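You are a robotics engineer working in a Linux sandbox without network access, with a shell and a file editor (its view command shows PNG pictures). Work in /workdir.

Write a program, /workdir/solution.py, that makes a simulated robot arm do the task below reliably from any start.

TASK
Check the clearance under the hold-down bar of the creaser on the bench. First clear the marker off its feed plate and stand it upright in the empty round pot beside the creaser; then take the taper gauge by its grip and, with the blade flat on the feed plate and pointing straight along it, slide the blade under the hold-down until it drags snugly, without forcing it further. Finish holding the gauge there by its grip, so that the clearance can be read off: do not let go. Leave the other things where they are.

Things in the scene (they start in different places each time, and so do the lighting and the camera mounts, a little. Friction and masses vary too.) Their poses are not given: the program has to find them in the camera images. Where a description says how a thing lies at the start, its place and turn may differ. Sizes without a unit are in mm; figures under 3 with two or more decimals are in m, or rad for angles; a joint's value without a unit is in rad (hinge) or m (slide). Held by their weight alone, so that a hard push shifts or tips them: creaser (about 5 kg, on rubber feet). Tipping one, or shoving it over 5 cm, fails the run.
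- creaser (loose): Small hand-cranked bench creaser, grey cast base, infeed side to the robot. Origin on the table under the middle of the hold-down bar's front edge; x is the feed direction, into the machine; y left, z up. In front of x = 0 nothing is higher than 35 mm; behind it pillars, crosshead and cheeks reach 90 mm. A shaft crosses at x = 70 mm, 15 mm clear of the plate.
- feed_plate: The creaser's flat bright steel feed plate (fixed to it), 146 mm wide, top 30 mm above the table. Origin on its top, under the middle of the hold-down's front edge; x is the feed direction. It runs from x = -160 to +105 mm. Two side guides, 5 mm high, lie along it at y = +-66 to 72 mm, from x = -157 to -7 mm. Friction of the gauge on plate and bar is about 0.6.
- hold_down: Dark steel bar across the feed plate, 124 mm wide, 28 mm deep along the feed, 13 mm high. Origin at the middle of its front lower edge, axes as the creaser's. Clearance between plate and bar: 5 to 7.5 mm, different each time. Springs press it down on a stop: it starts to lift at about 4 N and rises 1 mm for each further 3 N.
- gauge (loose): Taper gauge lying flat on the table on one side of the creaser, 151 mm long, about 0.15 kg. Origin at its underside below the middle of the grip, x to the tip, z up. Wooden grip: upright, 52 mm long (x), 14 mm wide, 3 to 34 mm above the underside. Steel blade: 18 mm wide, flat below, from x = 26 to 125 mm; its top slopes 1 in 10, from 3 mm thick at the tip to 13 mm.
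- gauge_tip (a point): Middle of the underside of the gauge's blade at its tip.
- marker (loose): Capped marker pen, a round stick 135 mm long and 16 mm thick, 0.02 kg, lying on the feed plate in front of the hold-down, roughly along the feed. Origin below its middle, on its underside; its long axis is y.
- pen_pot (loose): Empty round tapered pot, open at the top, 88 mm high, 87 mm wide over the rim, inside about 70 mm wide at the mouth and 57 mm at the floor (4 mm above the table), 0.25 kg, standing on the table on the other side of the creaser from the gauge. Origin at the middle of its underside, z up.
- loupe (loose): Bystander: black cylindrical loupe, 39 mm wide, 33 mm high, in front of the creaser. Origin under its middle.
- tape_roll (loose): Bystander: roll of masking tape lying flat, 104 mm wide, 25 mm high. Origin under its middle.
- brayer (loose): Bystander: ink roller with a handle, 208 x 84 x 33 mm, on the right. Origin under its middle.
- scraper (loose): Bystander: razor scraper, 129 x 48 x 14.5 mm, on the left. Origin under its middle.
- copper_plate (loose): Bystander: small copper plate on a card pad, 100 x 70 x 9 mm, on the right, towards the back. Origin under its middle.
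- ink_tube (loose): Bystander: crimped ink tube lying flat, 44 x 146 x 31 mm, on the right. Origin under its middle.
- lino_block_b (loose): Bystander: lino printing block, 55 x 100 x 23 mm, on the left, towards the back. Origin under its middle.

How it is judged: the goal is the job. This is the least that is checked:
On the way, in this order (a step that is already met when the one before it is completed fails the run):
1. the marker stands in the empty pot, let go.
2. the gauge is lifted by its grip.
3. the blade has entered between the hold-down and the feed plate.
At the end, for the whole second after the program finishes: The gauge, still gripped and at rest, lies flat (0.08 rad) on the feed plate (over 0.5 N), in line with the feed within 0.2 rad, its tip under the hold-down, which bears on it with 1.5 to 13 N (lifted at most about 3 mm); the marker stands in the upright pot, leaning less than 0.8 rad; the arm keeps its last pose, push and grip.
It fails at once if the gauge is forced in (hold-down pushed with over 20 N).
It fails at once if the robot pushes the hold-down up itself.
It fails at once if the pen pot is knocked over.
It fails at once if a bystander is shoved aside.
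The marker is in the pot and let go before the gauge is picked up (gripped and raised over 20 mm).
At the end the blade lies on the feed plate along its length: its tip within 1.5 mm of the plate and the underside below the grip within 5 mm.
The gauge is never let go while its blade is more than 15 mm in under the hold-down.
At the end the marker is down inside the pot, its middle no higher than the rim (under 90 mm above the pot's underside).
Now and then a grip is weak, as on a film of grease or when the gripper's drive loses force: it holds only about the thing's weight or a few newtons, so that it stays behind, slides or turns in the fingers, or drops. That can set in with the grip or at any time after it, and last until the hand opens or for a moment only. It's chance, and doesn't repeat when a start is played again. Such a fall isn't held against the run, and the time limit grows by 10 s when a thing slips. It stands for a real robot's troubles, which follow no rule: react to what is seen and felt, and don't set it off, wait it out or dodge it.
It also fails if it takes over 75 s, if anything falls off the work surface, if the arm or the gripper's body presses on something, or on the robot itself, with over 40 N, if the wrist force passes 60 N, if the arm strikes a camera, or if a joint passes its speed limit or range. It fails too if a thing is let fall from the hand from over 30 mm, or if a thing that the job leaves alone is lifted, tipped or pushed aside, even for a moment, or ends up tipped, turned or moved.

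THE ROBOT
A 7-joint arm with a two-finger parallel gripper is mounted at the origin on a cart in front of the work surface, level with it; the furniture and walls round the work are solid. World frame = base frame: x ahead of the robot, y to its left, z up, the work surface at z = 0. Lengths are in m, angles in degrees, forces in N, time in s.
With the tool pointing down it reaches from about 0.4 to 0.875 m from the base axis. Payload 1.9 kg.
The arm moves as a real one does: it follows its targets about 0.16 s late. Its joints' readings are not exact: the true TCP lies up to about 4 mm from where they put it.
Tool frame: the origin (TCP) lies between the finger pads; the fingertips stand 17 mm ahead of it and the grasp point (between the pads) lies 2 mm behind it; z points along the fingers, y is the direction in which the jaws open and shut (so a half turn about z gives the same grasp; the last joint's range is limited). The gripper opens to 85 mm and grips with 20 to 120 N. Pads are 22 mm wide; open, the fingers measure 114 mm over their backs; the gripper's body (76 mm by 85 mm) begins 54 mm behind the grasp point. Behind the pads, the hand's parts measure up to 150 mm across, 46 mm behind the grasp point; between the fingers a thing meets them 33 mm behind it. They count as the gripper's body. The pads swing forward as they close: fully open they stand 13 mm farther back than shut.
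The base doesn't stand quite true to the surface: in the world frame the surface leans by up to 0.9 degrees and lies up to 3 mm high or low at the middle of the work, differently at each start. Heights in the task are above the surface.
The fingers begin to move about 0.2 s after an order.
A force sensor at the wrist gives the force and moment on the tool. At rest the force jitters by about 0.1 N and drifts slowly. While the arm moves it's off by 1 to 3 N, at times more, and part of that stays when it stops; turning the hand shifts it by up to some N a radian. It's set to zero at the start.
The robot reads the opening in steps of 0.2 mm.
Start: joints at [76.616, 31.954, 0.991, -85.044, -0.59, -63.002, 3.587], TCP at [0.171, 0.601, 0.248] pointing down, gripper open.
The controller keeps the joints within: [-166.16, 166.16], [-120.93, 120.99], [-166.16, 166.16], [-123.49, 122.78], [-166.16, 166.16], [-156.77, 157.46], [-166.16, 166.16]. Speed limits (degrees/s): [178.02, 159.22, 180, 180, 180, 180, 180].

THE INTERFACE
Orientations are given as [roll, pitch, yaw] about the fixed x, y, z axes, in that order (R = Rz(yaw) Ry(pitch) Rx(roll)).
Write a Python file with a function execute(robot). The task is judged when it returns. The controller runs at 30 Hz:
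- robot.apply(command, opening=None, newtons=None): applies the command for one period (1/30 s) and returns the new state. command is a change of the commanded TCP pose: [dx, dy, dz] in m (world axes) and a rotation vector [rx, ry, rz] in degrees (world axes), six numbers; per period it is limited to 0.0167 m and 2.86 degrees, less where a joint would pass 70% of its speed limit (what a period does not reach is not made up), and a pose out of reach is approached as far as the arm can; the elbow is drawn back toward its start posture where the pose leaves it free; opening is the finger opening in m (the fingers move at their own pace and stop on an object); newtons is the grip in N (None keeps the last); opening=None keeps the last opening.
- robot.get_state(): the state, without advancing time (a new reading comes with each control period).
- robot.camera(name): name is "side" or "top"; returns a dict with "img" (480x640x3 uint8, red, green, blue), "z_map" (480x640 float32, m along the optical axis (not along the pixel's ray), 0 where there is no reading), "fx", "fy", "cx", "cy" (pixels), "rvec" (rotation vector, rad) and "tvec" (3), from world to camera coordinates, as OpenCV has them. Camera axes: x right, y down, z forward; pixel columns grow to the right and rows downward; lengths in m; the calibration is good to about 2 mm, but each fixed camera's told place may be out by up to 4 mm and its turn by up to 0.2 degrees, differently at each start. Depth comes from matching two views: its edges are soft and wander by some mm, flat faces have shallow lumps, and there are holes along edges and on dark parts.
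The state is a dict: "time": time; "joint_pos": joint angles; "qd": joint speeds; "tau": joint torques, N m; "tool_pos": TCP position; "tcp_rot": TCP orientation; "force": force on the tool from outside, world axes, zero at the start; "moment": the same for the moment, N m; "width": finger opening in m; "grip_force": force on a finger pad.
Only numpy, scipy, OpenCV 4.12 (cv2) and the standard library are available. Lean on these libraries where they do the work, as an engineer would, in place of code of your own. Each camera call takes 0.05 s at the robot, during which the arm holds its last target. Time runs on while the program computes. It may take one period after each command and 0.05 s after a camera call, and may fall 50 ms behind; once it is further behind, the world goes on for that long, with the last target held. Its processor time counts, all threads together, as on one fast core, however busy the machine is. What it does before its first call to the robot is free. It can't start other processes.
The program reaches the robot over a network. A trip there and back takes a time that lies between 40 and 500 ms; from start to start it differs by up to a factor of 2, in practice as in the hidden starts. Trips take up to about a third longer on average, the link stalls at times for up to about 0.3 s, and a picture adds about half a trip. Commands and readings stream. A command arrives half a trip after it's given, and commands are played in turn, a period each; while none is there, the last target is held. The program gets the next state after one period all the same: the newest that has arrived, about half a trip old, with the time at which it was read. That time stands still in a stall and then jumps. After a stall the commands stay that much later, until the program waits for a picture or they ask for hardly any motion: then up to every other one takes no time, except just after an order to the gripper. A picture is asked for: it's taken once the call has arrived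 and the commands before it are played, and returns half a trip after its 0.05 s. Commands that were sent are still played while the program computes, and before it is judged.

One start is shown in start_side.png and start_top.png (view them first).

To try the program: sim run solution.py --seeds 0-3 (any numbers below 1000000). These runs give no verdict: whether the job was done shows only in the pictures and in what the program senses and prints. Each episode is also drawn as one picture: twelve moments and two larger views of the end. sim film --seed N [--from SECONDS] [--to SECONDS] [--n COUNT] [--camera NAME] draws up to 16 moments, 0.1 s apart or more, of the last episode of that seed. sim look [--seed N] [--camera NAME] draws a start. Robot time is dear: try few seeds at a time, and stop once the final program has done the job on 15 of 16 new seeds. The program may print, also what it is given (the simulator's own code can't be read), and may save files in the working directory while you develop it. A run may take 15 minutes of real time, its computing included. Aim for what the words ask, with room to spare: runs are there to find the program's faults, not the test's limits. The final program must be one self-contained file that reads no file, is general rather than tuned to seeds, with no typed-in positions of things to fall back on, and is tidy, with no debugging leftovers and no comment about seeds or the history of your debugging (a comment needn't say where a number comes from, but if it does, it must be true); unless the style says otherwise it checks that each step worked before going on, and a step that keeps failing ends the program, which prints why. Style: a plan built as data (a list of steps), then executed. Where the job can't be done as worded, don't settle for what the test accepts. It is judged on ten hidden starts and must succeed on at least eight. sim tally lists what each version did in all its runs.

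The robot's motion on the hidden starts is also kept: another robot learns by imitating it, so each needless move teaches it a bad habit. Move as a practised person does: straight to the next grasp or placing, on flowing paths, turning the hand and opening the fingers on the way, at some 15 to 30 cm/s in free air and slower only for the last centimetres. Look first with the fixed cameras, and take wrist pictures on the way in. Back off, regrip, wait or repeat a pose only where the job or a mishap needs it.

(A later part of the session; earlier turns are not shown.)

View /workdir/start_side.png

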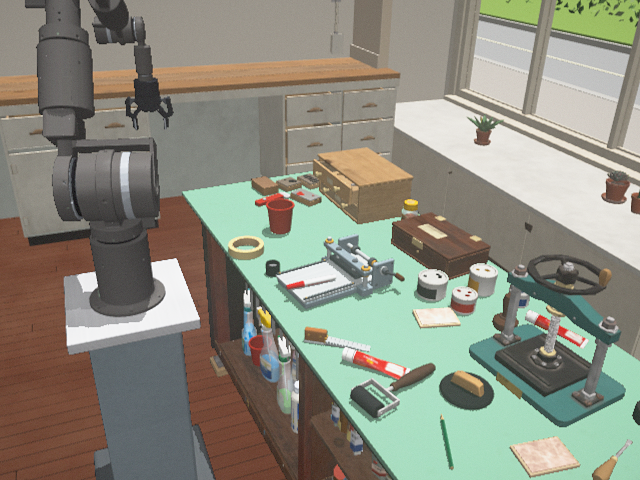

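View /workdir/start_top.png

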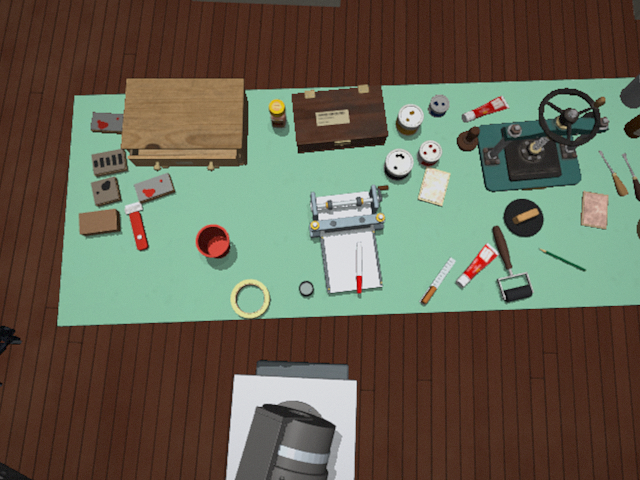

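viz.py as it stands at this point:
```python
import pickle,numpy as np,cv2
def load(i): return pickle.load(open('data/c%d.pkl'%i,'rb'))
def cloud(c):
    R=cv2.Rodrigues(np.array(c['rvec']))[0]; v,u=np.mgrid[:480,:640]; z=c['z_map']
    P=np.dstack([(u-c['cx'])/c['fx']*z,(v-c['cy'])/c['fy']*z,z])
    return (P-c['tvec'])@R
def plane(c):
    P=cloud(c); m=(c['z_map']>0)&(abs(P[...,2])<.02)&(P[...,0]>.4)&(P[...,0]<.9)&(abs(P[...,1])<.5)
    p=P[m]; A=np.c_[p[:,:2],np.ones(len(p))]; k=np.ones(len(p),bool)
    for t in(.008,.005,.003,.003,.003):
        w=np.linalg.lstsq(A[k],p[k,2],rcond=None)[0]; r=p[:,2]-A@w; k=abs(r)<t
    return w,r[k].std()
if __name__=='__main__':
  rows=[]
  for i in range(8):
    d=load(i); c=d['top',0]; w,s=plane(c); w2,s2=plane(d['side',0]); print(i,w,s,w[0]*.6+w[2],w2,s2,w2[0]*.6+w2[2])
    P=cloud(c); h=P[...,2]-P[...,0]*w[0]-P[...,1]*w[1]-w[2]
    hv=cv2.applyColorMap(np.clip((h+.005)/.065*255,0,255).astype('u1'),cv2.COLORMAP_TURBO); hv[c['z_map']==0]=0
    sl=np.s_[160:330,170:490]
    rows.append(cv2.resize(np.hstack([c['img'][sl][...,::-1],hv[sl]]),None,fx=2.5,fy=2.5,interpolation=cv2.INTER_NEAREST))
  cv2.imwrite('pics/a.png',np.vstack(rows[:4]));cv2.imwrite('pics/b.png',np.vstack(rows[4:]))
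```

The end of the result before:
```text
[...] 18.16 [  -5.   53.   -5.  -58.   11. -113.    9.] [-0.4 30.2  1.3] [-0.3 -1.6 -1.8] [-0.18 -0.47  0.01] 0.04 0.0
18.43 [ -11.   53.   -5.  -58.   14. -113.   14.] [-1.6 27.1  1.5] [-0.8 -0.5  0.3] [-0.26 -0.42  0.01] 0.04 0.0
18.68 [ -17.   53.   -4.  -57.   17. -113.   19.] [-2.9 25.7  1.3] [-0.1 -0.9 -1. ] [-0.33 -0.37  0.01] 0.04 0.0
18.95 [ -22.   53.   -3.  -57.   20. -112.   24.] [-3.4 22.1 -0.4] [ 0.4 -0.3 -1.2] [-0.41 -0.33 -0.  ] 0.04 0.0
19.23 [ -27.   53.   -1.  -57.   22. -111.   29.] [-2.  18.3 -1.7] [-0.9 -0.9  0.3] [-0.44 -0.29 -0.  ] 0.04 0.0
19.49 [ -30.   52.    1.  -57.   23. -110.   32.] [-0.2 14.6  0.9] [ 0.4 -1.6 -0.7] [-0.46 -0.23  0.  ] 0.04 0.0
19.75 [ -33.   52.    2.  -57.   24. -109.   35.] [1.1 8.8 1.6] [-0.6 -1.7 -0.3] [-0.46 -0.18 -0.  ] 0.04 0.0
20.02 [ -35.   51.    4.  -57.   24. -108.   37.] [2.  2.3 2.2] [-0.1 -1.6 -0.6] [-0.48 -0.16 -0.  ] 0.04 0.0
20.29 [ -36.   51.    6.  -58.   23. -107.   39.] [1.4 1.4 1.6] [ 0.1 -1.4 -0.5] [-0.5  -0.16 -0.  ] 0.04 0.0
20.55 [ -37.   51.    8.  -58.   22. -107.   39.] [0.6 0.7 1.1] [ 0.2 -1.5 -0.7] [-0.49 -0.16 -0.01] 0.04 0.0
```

```bash
cd /workdir; cat > fit.py <<'E'
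import pickle,numpy as np
from scipy.spatial.transform import Rotation as Ro
from scipy.optimize import least_squares
np.set_printoptions(precision=4,suppress=True,linewidth=200)
L,ims=pickle.load(open('logs/kin.pkl','rb'))
def fk(q,w,sg):
    R=np.eye(3);p=np.zeros(3);q=np.radians(q)
    for i in range(7):
        p=p+R@w[3*i:3*i+3]
        R=R@Ro.from_rotvec(np.array([0,0,1.] if i%2==0 else [0,1.,0])*sg[i]*q[i]).as_matrix()
    return p,R
import itertools
S=[s for _,_,s in L[::10]]
best=[]
for sg in itertools.product([1,-1],repeat=7):
    Rs=[fk(s['joint_pos'],np.zeros(21),sg)[1].T@Ro.from_euler('xyz',s['tcp_rot'],degrees=True).as_matrix() for s in S[::4]]
    best.append((np.std(Rs,0).sum(),sg,Rs[0]))
best.sort(key=lambda x:x[0]);print(best[0]);sg=best[0][1]
def W(x):
    w=np.zeros(21);w[5]=x[0];w[11]=x[1];w[9]=x[4];w[12]=x[5];w[17]=x[2];w[20]=x[3];w[3]=x[6];w[15]=x[7];w[18]=x[8];return w
r=least_squares(lambda x:np.concatenate([fk(s['joint_pos'],W(x),sg)[0]-s['tool_pos'] for s in S]),np.ones(9)*.1);print(r.x,r.fun.std())
print(np.array([s['time'] for _,_,s in L[:20]]))
print(np.array([s['tool_pos']-p for p,_,s in L[88:112]])*1e3)
print(np.array([s['tool_pos']-p for p,_,s in L[168:192]])*1e3)
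E
python3 fit.py
```

View /workdir/pics/film_9_0.png

```text
(np.float64(2.1081187287852645e-15), (1, 1, 1, -1, 1, -1, 1), array([[-1., -0.,  0.],
       [ 0., -1.,  0.],
       [ 0.,  0.,  1.]]))
[ 0.2658  0.6738  0.4679  0.3742 -0.0344  0.0561 -0.1274 -0.0447 -0.0078] 0.017142828237441825
[0.     0.0333 0.0667 0.0917 0.125  0.1667 0.2    0.2333 0.2667 0.3    0.325  0.3667 0.3917 0.425  0.4583 0.4917 0.5333 0.5583 0.6    0.625 ]
[[-12.687    8.4989   3.1039]
 [-10.6269   6.4845   2.9741]
 [ -8.9844   5.181    2.8209]
 [ -6.9677   3.8429   2.5305]
 [ -5.2726   2.89     2.1577]
 [ -3.6795   2.1658   1.6414]
 [ -2.7807   1.9375   1.2563]
 [ -2.2854   1.955    1.0073]
 [ -1.692    1.8139   0.7772]
 [ -1.4194   1.526    0.7043]
 [ -1.0918   1.2399   0.4557]
 [ -0.9314   1.1677   0.2894]
 [ -0.6756   1.099    0.0086]
 [ -0.5224   1.0752  -0.1567]
 [ -0.3194   1.0476  -0.3724]
 [ -0.0729   1.0077  -0.6405]
 [  0.0775   0.9786  -0.7929]
 [  0.2887   0.9514  -0.8738]
 [  0.5306   0.9224  -0.7601]
 [  0.8669   0.8929  -0.376 ]
 [  1.1548   0.8698   0.0631]
 [  1.3711   0.8522   0.4331]
 [  1.0037   0.41     1.653 ]
 [  0.8516   0.3679   1.6226]]
[[ 0.2869 -4.0736  3.5711]
 [ 0.255  -3.9674  3.2905]
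 [ 0.234  -3.6669  2.9447]
 [ 0.2374 -3.2404  2.6713]
 [ 0.2459 -2.74    2.4533]
 [ 0.2642 -2.2268  2.2923]
 [ 0.285  -1.7342  2.1788]
 [ 0.3325 -1.1832  2.0959]
 [ 0.3628 -0.895   2.0676]
 [ 0.4111 -0.554   2.0506]
 [ 0.4491 -0.2764  2.0413]
 [ 0.4748 -0.044   2.0338]
 [ 0.4917  0.1839  2.0255]
 [ 0.4987  0.327   2.0189]
 [ 0.4983  0.4089  2.0146]
 [ 0.4952  0.5153  2.0056]
 [ 0.4908  0.5647  1.9997]
 [ 0.4843  0.6231  1.994 ]
 [ 0.4839  0.6505  1.9918]
 [ 0.4803  0.6778  1.9892]
 [ 0.4743  0.6905  1.9838]
 [ 0.4694  0.7047  1.9803]
 [ 0.2145  0.5973  0.9507]
 [ 0.1696  0.3788  0.8289]]
```

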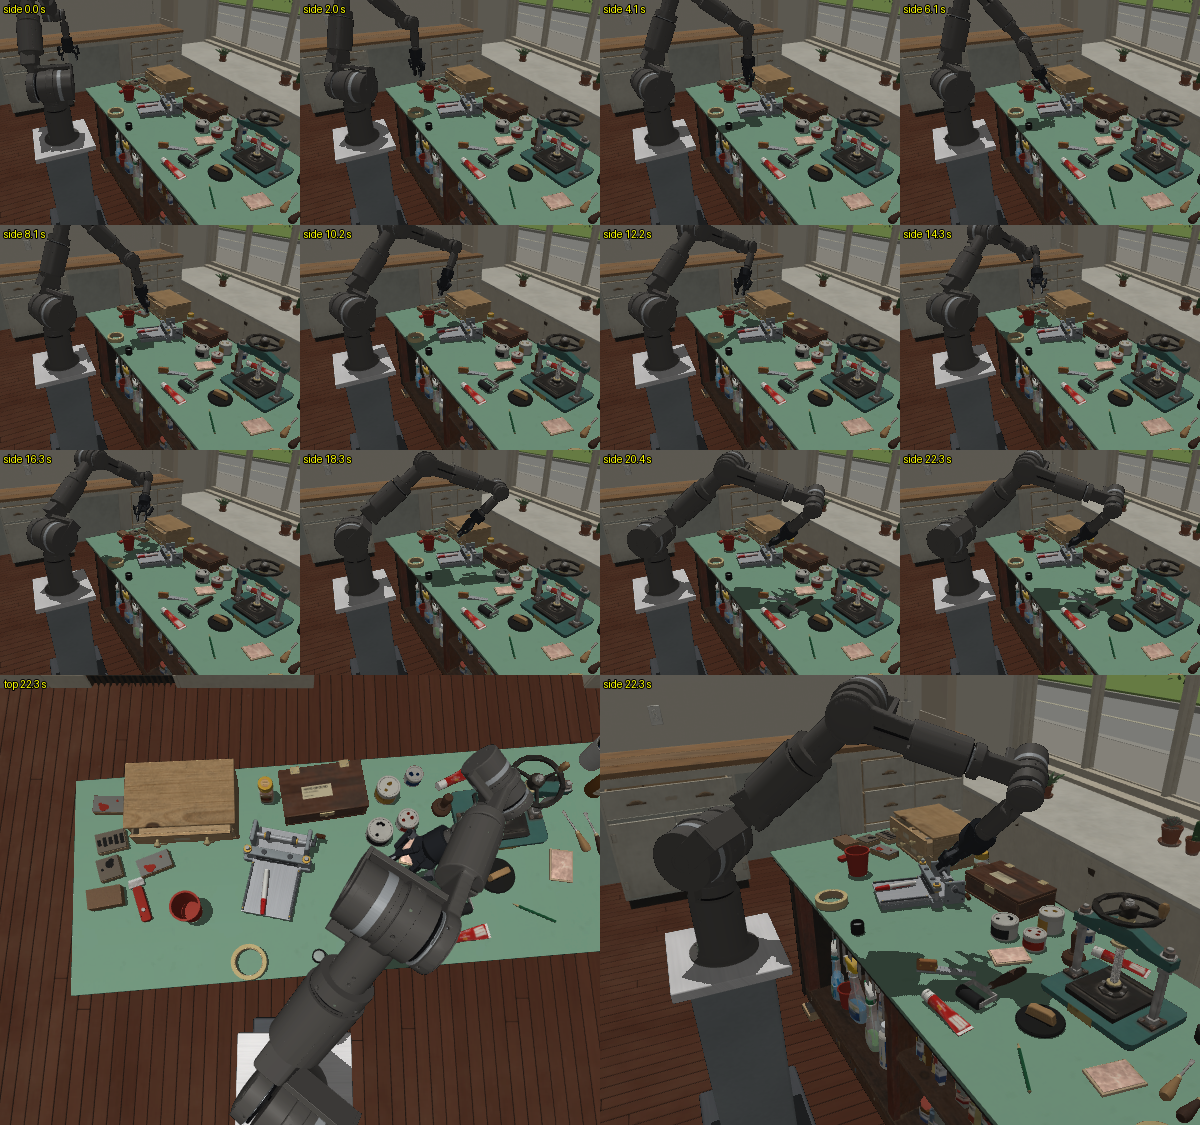

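```bash
cd /workdir; cat >> fit.py <<'E'
r=least_squares(lambda x:np.r_[np.concatenate([fk(s['joint_pos'],x,sg)[0]-s['tool_pos'] for s in S]),x*1e-5],np.ones(21)*.1);print(r.x.reshape(7,3),r.fun.std())
E
python3 fit.py | tail -8
cat > ortho.py <<'E'
from viz import *
def ortho(c,w,h,x0,x1,y0,y1,res=.0005):
    X,Y=np.meshgrid(np.arange(x1,x0,-res),np.arange(y1,y0,-res),indexing='ij');Z=w[0]*X+w[1]*Y+w[2]+h
    R=cv2.Rodrigues(np.array(c['rvec']))[0];P=np.dstack([X,Y,Z])@R.T+c['tvec']
    return cv2.remap(c['img'],(P[...,0]/P[...,2]*c['fx']+c['cx']).astype('f4'),(P[...,1]/P[...,2]*c['fy']+c['cy']).astype('f4'),cv2.INTER_CUBIC)[...,::-1]
if __name__=='__main__':
  rows=[]
  for i in (1,5):
    d=load(i)
    for n in('top','side'):
        c=d[n,0];rows.append(ortho(c,plane(c)[0],.03,.4,.8,-.45,.45,.0008))
  cv2.imwrite('pics/a.png',np.vstack(rows))
E
python3 ortho.py
```

View /workdir/pics/a.png

```text
 [ 0.1696  0.3788  0.8289]]
[[ 0.      0.      0.1507]
 [-0.      0.045   0.1507]
 [ 0.      0.045   0.2549]
 [-0.     -0.0349  0.2549]
 [ 0.     -0.0349  0.1978]
 [ 0.     -0.027   0.1978]
 [-0.     -0.027   0.3054]] 4.1982223448666184e-07
```

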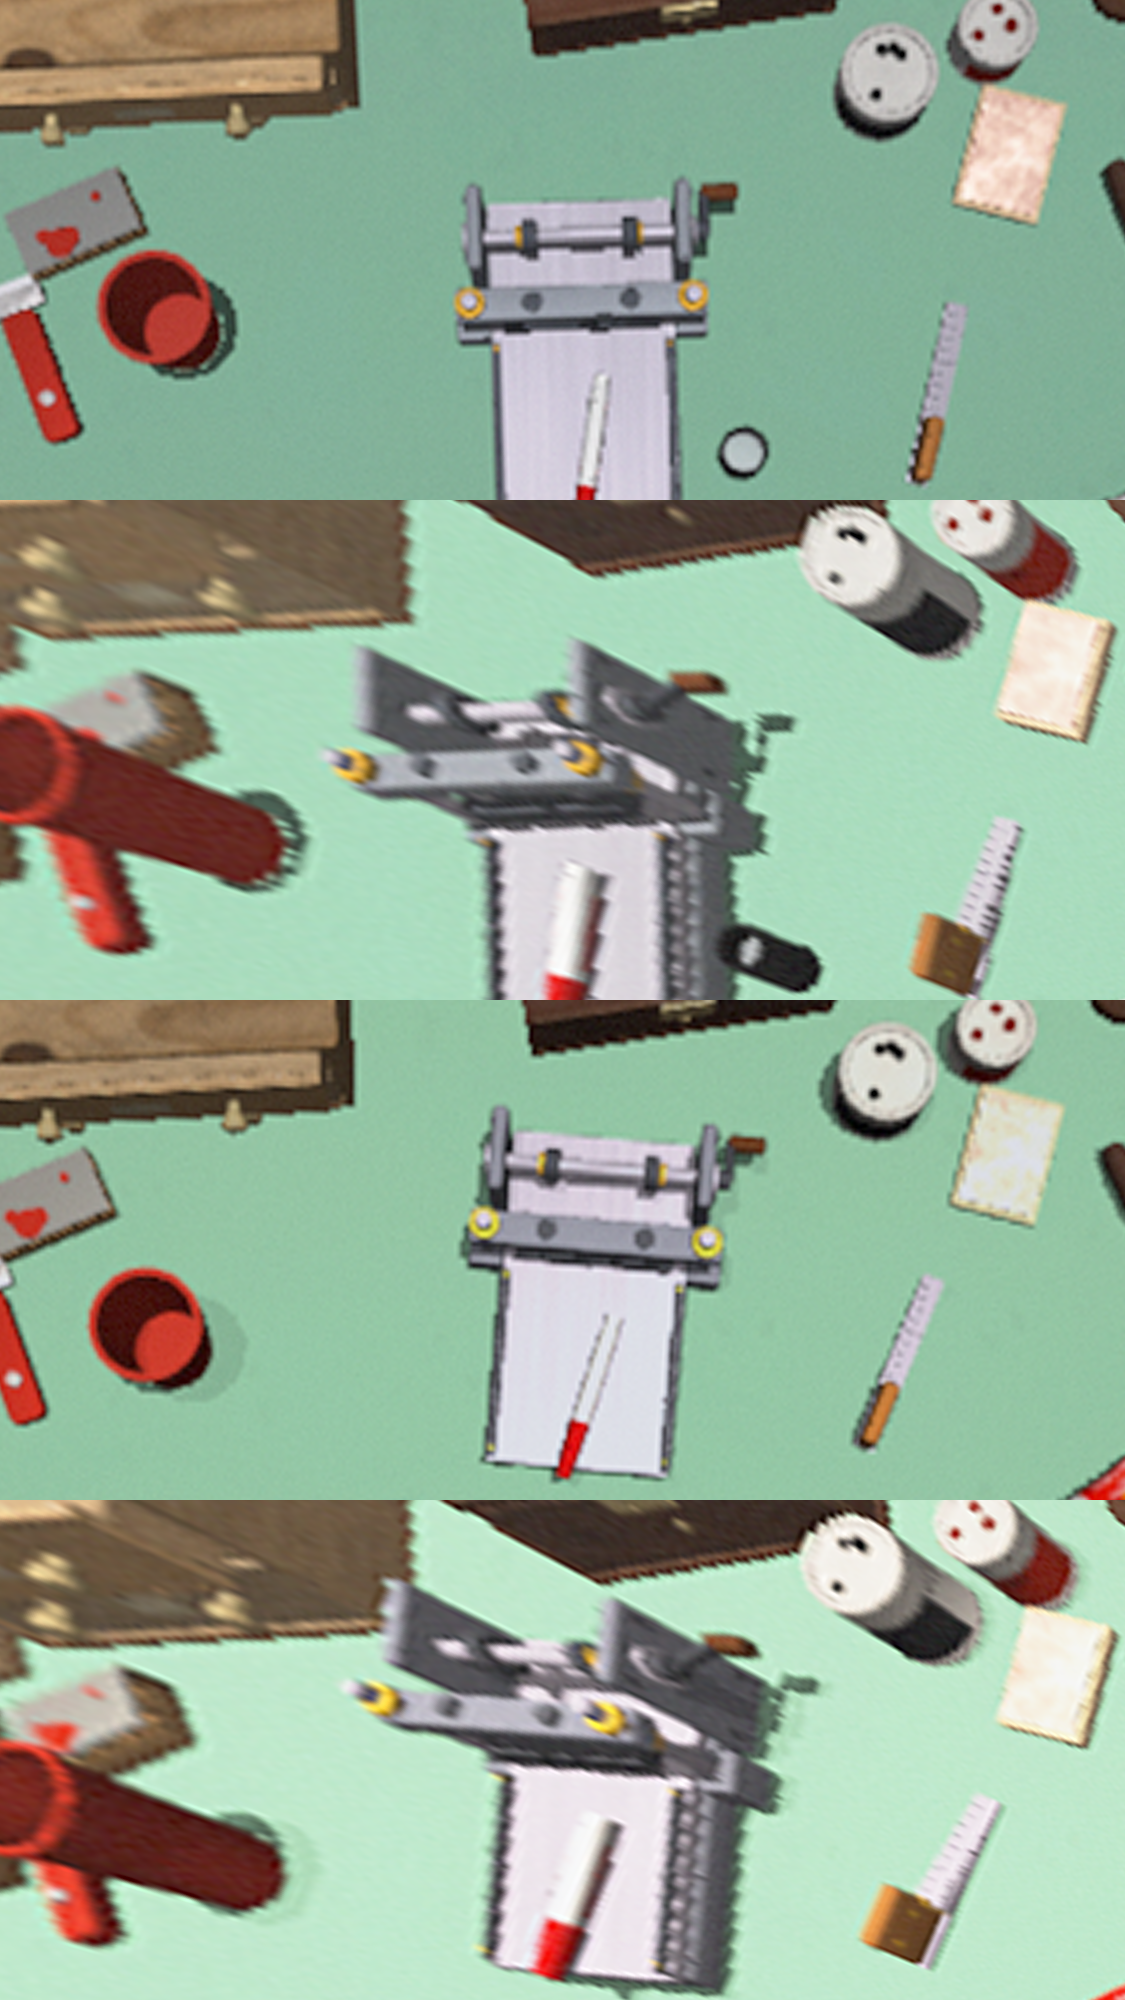

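```bash
cd /workdir; cat > px.py <<'E'
from ortho import *
rows=[]
for i in range(8):
    d=load(i);c=d['top',0];R=cv2.Rodrigues(np.array(c['rvec']))[0]
    if i<2: print(-R.T@c['tvec'], -cv2.Rodrigues(np.array(d['side',0]['rvec']))[0].T@d['side',0]['tvec'])
    rows.append(ortho(c,plane(c)[0],.035,.33,.72,-.16,.14,.0006))
cv2.imwrite('pics/a.png',np.vstack([np.hstack(rows[:4]),np.hstack(rows[4:])]))
for i in (1,5,6):
    im=load(i)['top',0]['img']
    f=im.astype(float)+1;r,g,b=f.transpose(2,0,1)
    m=(r>1.3*g)&(r>80);m[:160]=0;m[305:]=0;m[:,:170]=0;m[:,480:]=0
    n,l,st,ce=cv2.connectedComponentsWithStats(m.astype('u1'))
    for k in range(1,n):
        if st[k,4]>15: print(i,ce[k].round(),st[k,4],np.median(im[l==k],0))
    print('table',im[200,260])
E
python3 px.py
```

View /workdir/pics/a.png

```text
[ 0.23941598 -0.02452106  1.34153696] [-0.04804877 -1.38594188  0.81307531]
[ 0.22115021 -0.03773507  1.35120189] [-0.06091249 -1.38711298  0.81891476]
1 [354. 189.] 33 [99. 58. 37.]
1 [477. 198.] 25 [82. 61. 51.]
1 [191. 221.] 517 [181.  59.  49.]
1 [346. 219.] 18 [206.5 157.   52. ]
1 [415. 263.] 89 [158. 101.  55.]
1 [312. 281.] 88 [186.  20.  21.]
table [129 177 153]
5 [356. 179.] 29 [101.  57.  32.]
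5 [471. 191.] 112 [86. 60. 49.]
5 [187. 237.] 491 [201.  58.  42.]
5 [399. 252.] 87 [187. 118.  55.]
5 [471. 270.] 251 [218.  61.  50.]
5 [309. 266.] 86 [193.5  18.   18. ]
table [146 196 164]
6 [364. 199.] 20 [102.  75.  55.]
6 [220. 225.] 538 [181.  76.  65.]
6 [423. 264.] 68 [166.  115.5  69.5]
6 [477. 274.] 37 [178.  59.  50.]
6 [311. 281.] 88 [173.  51.  49.]
table [128 177 153]
```

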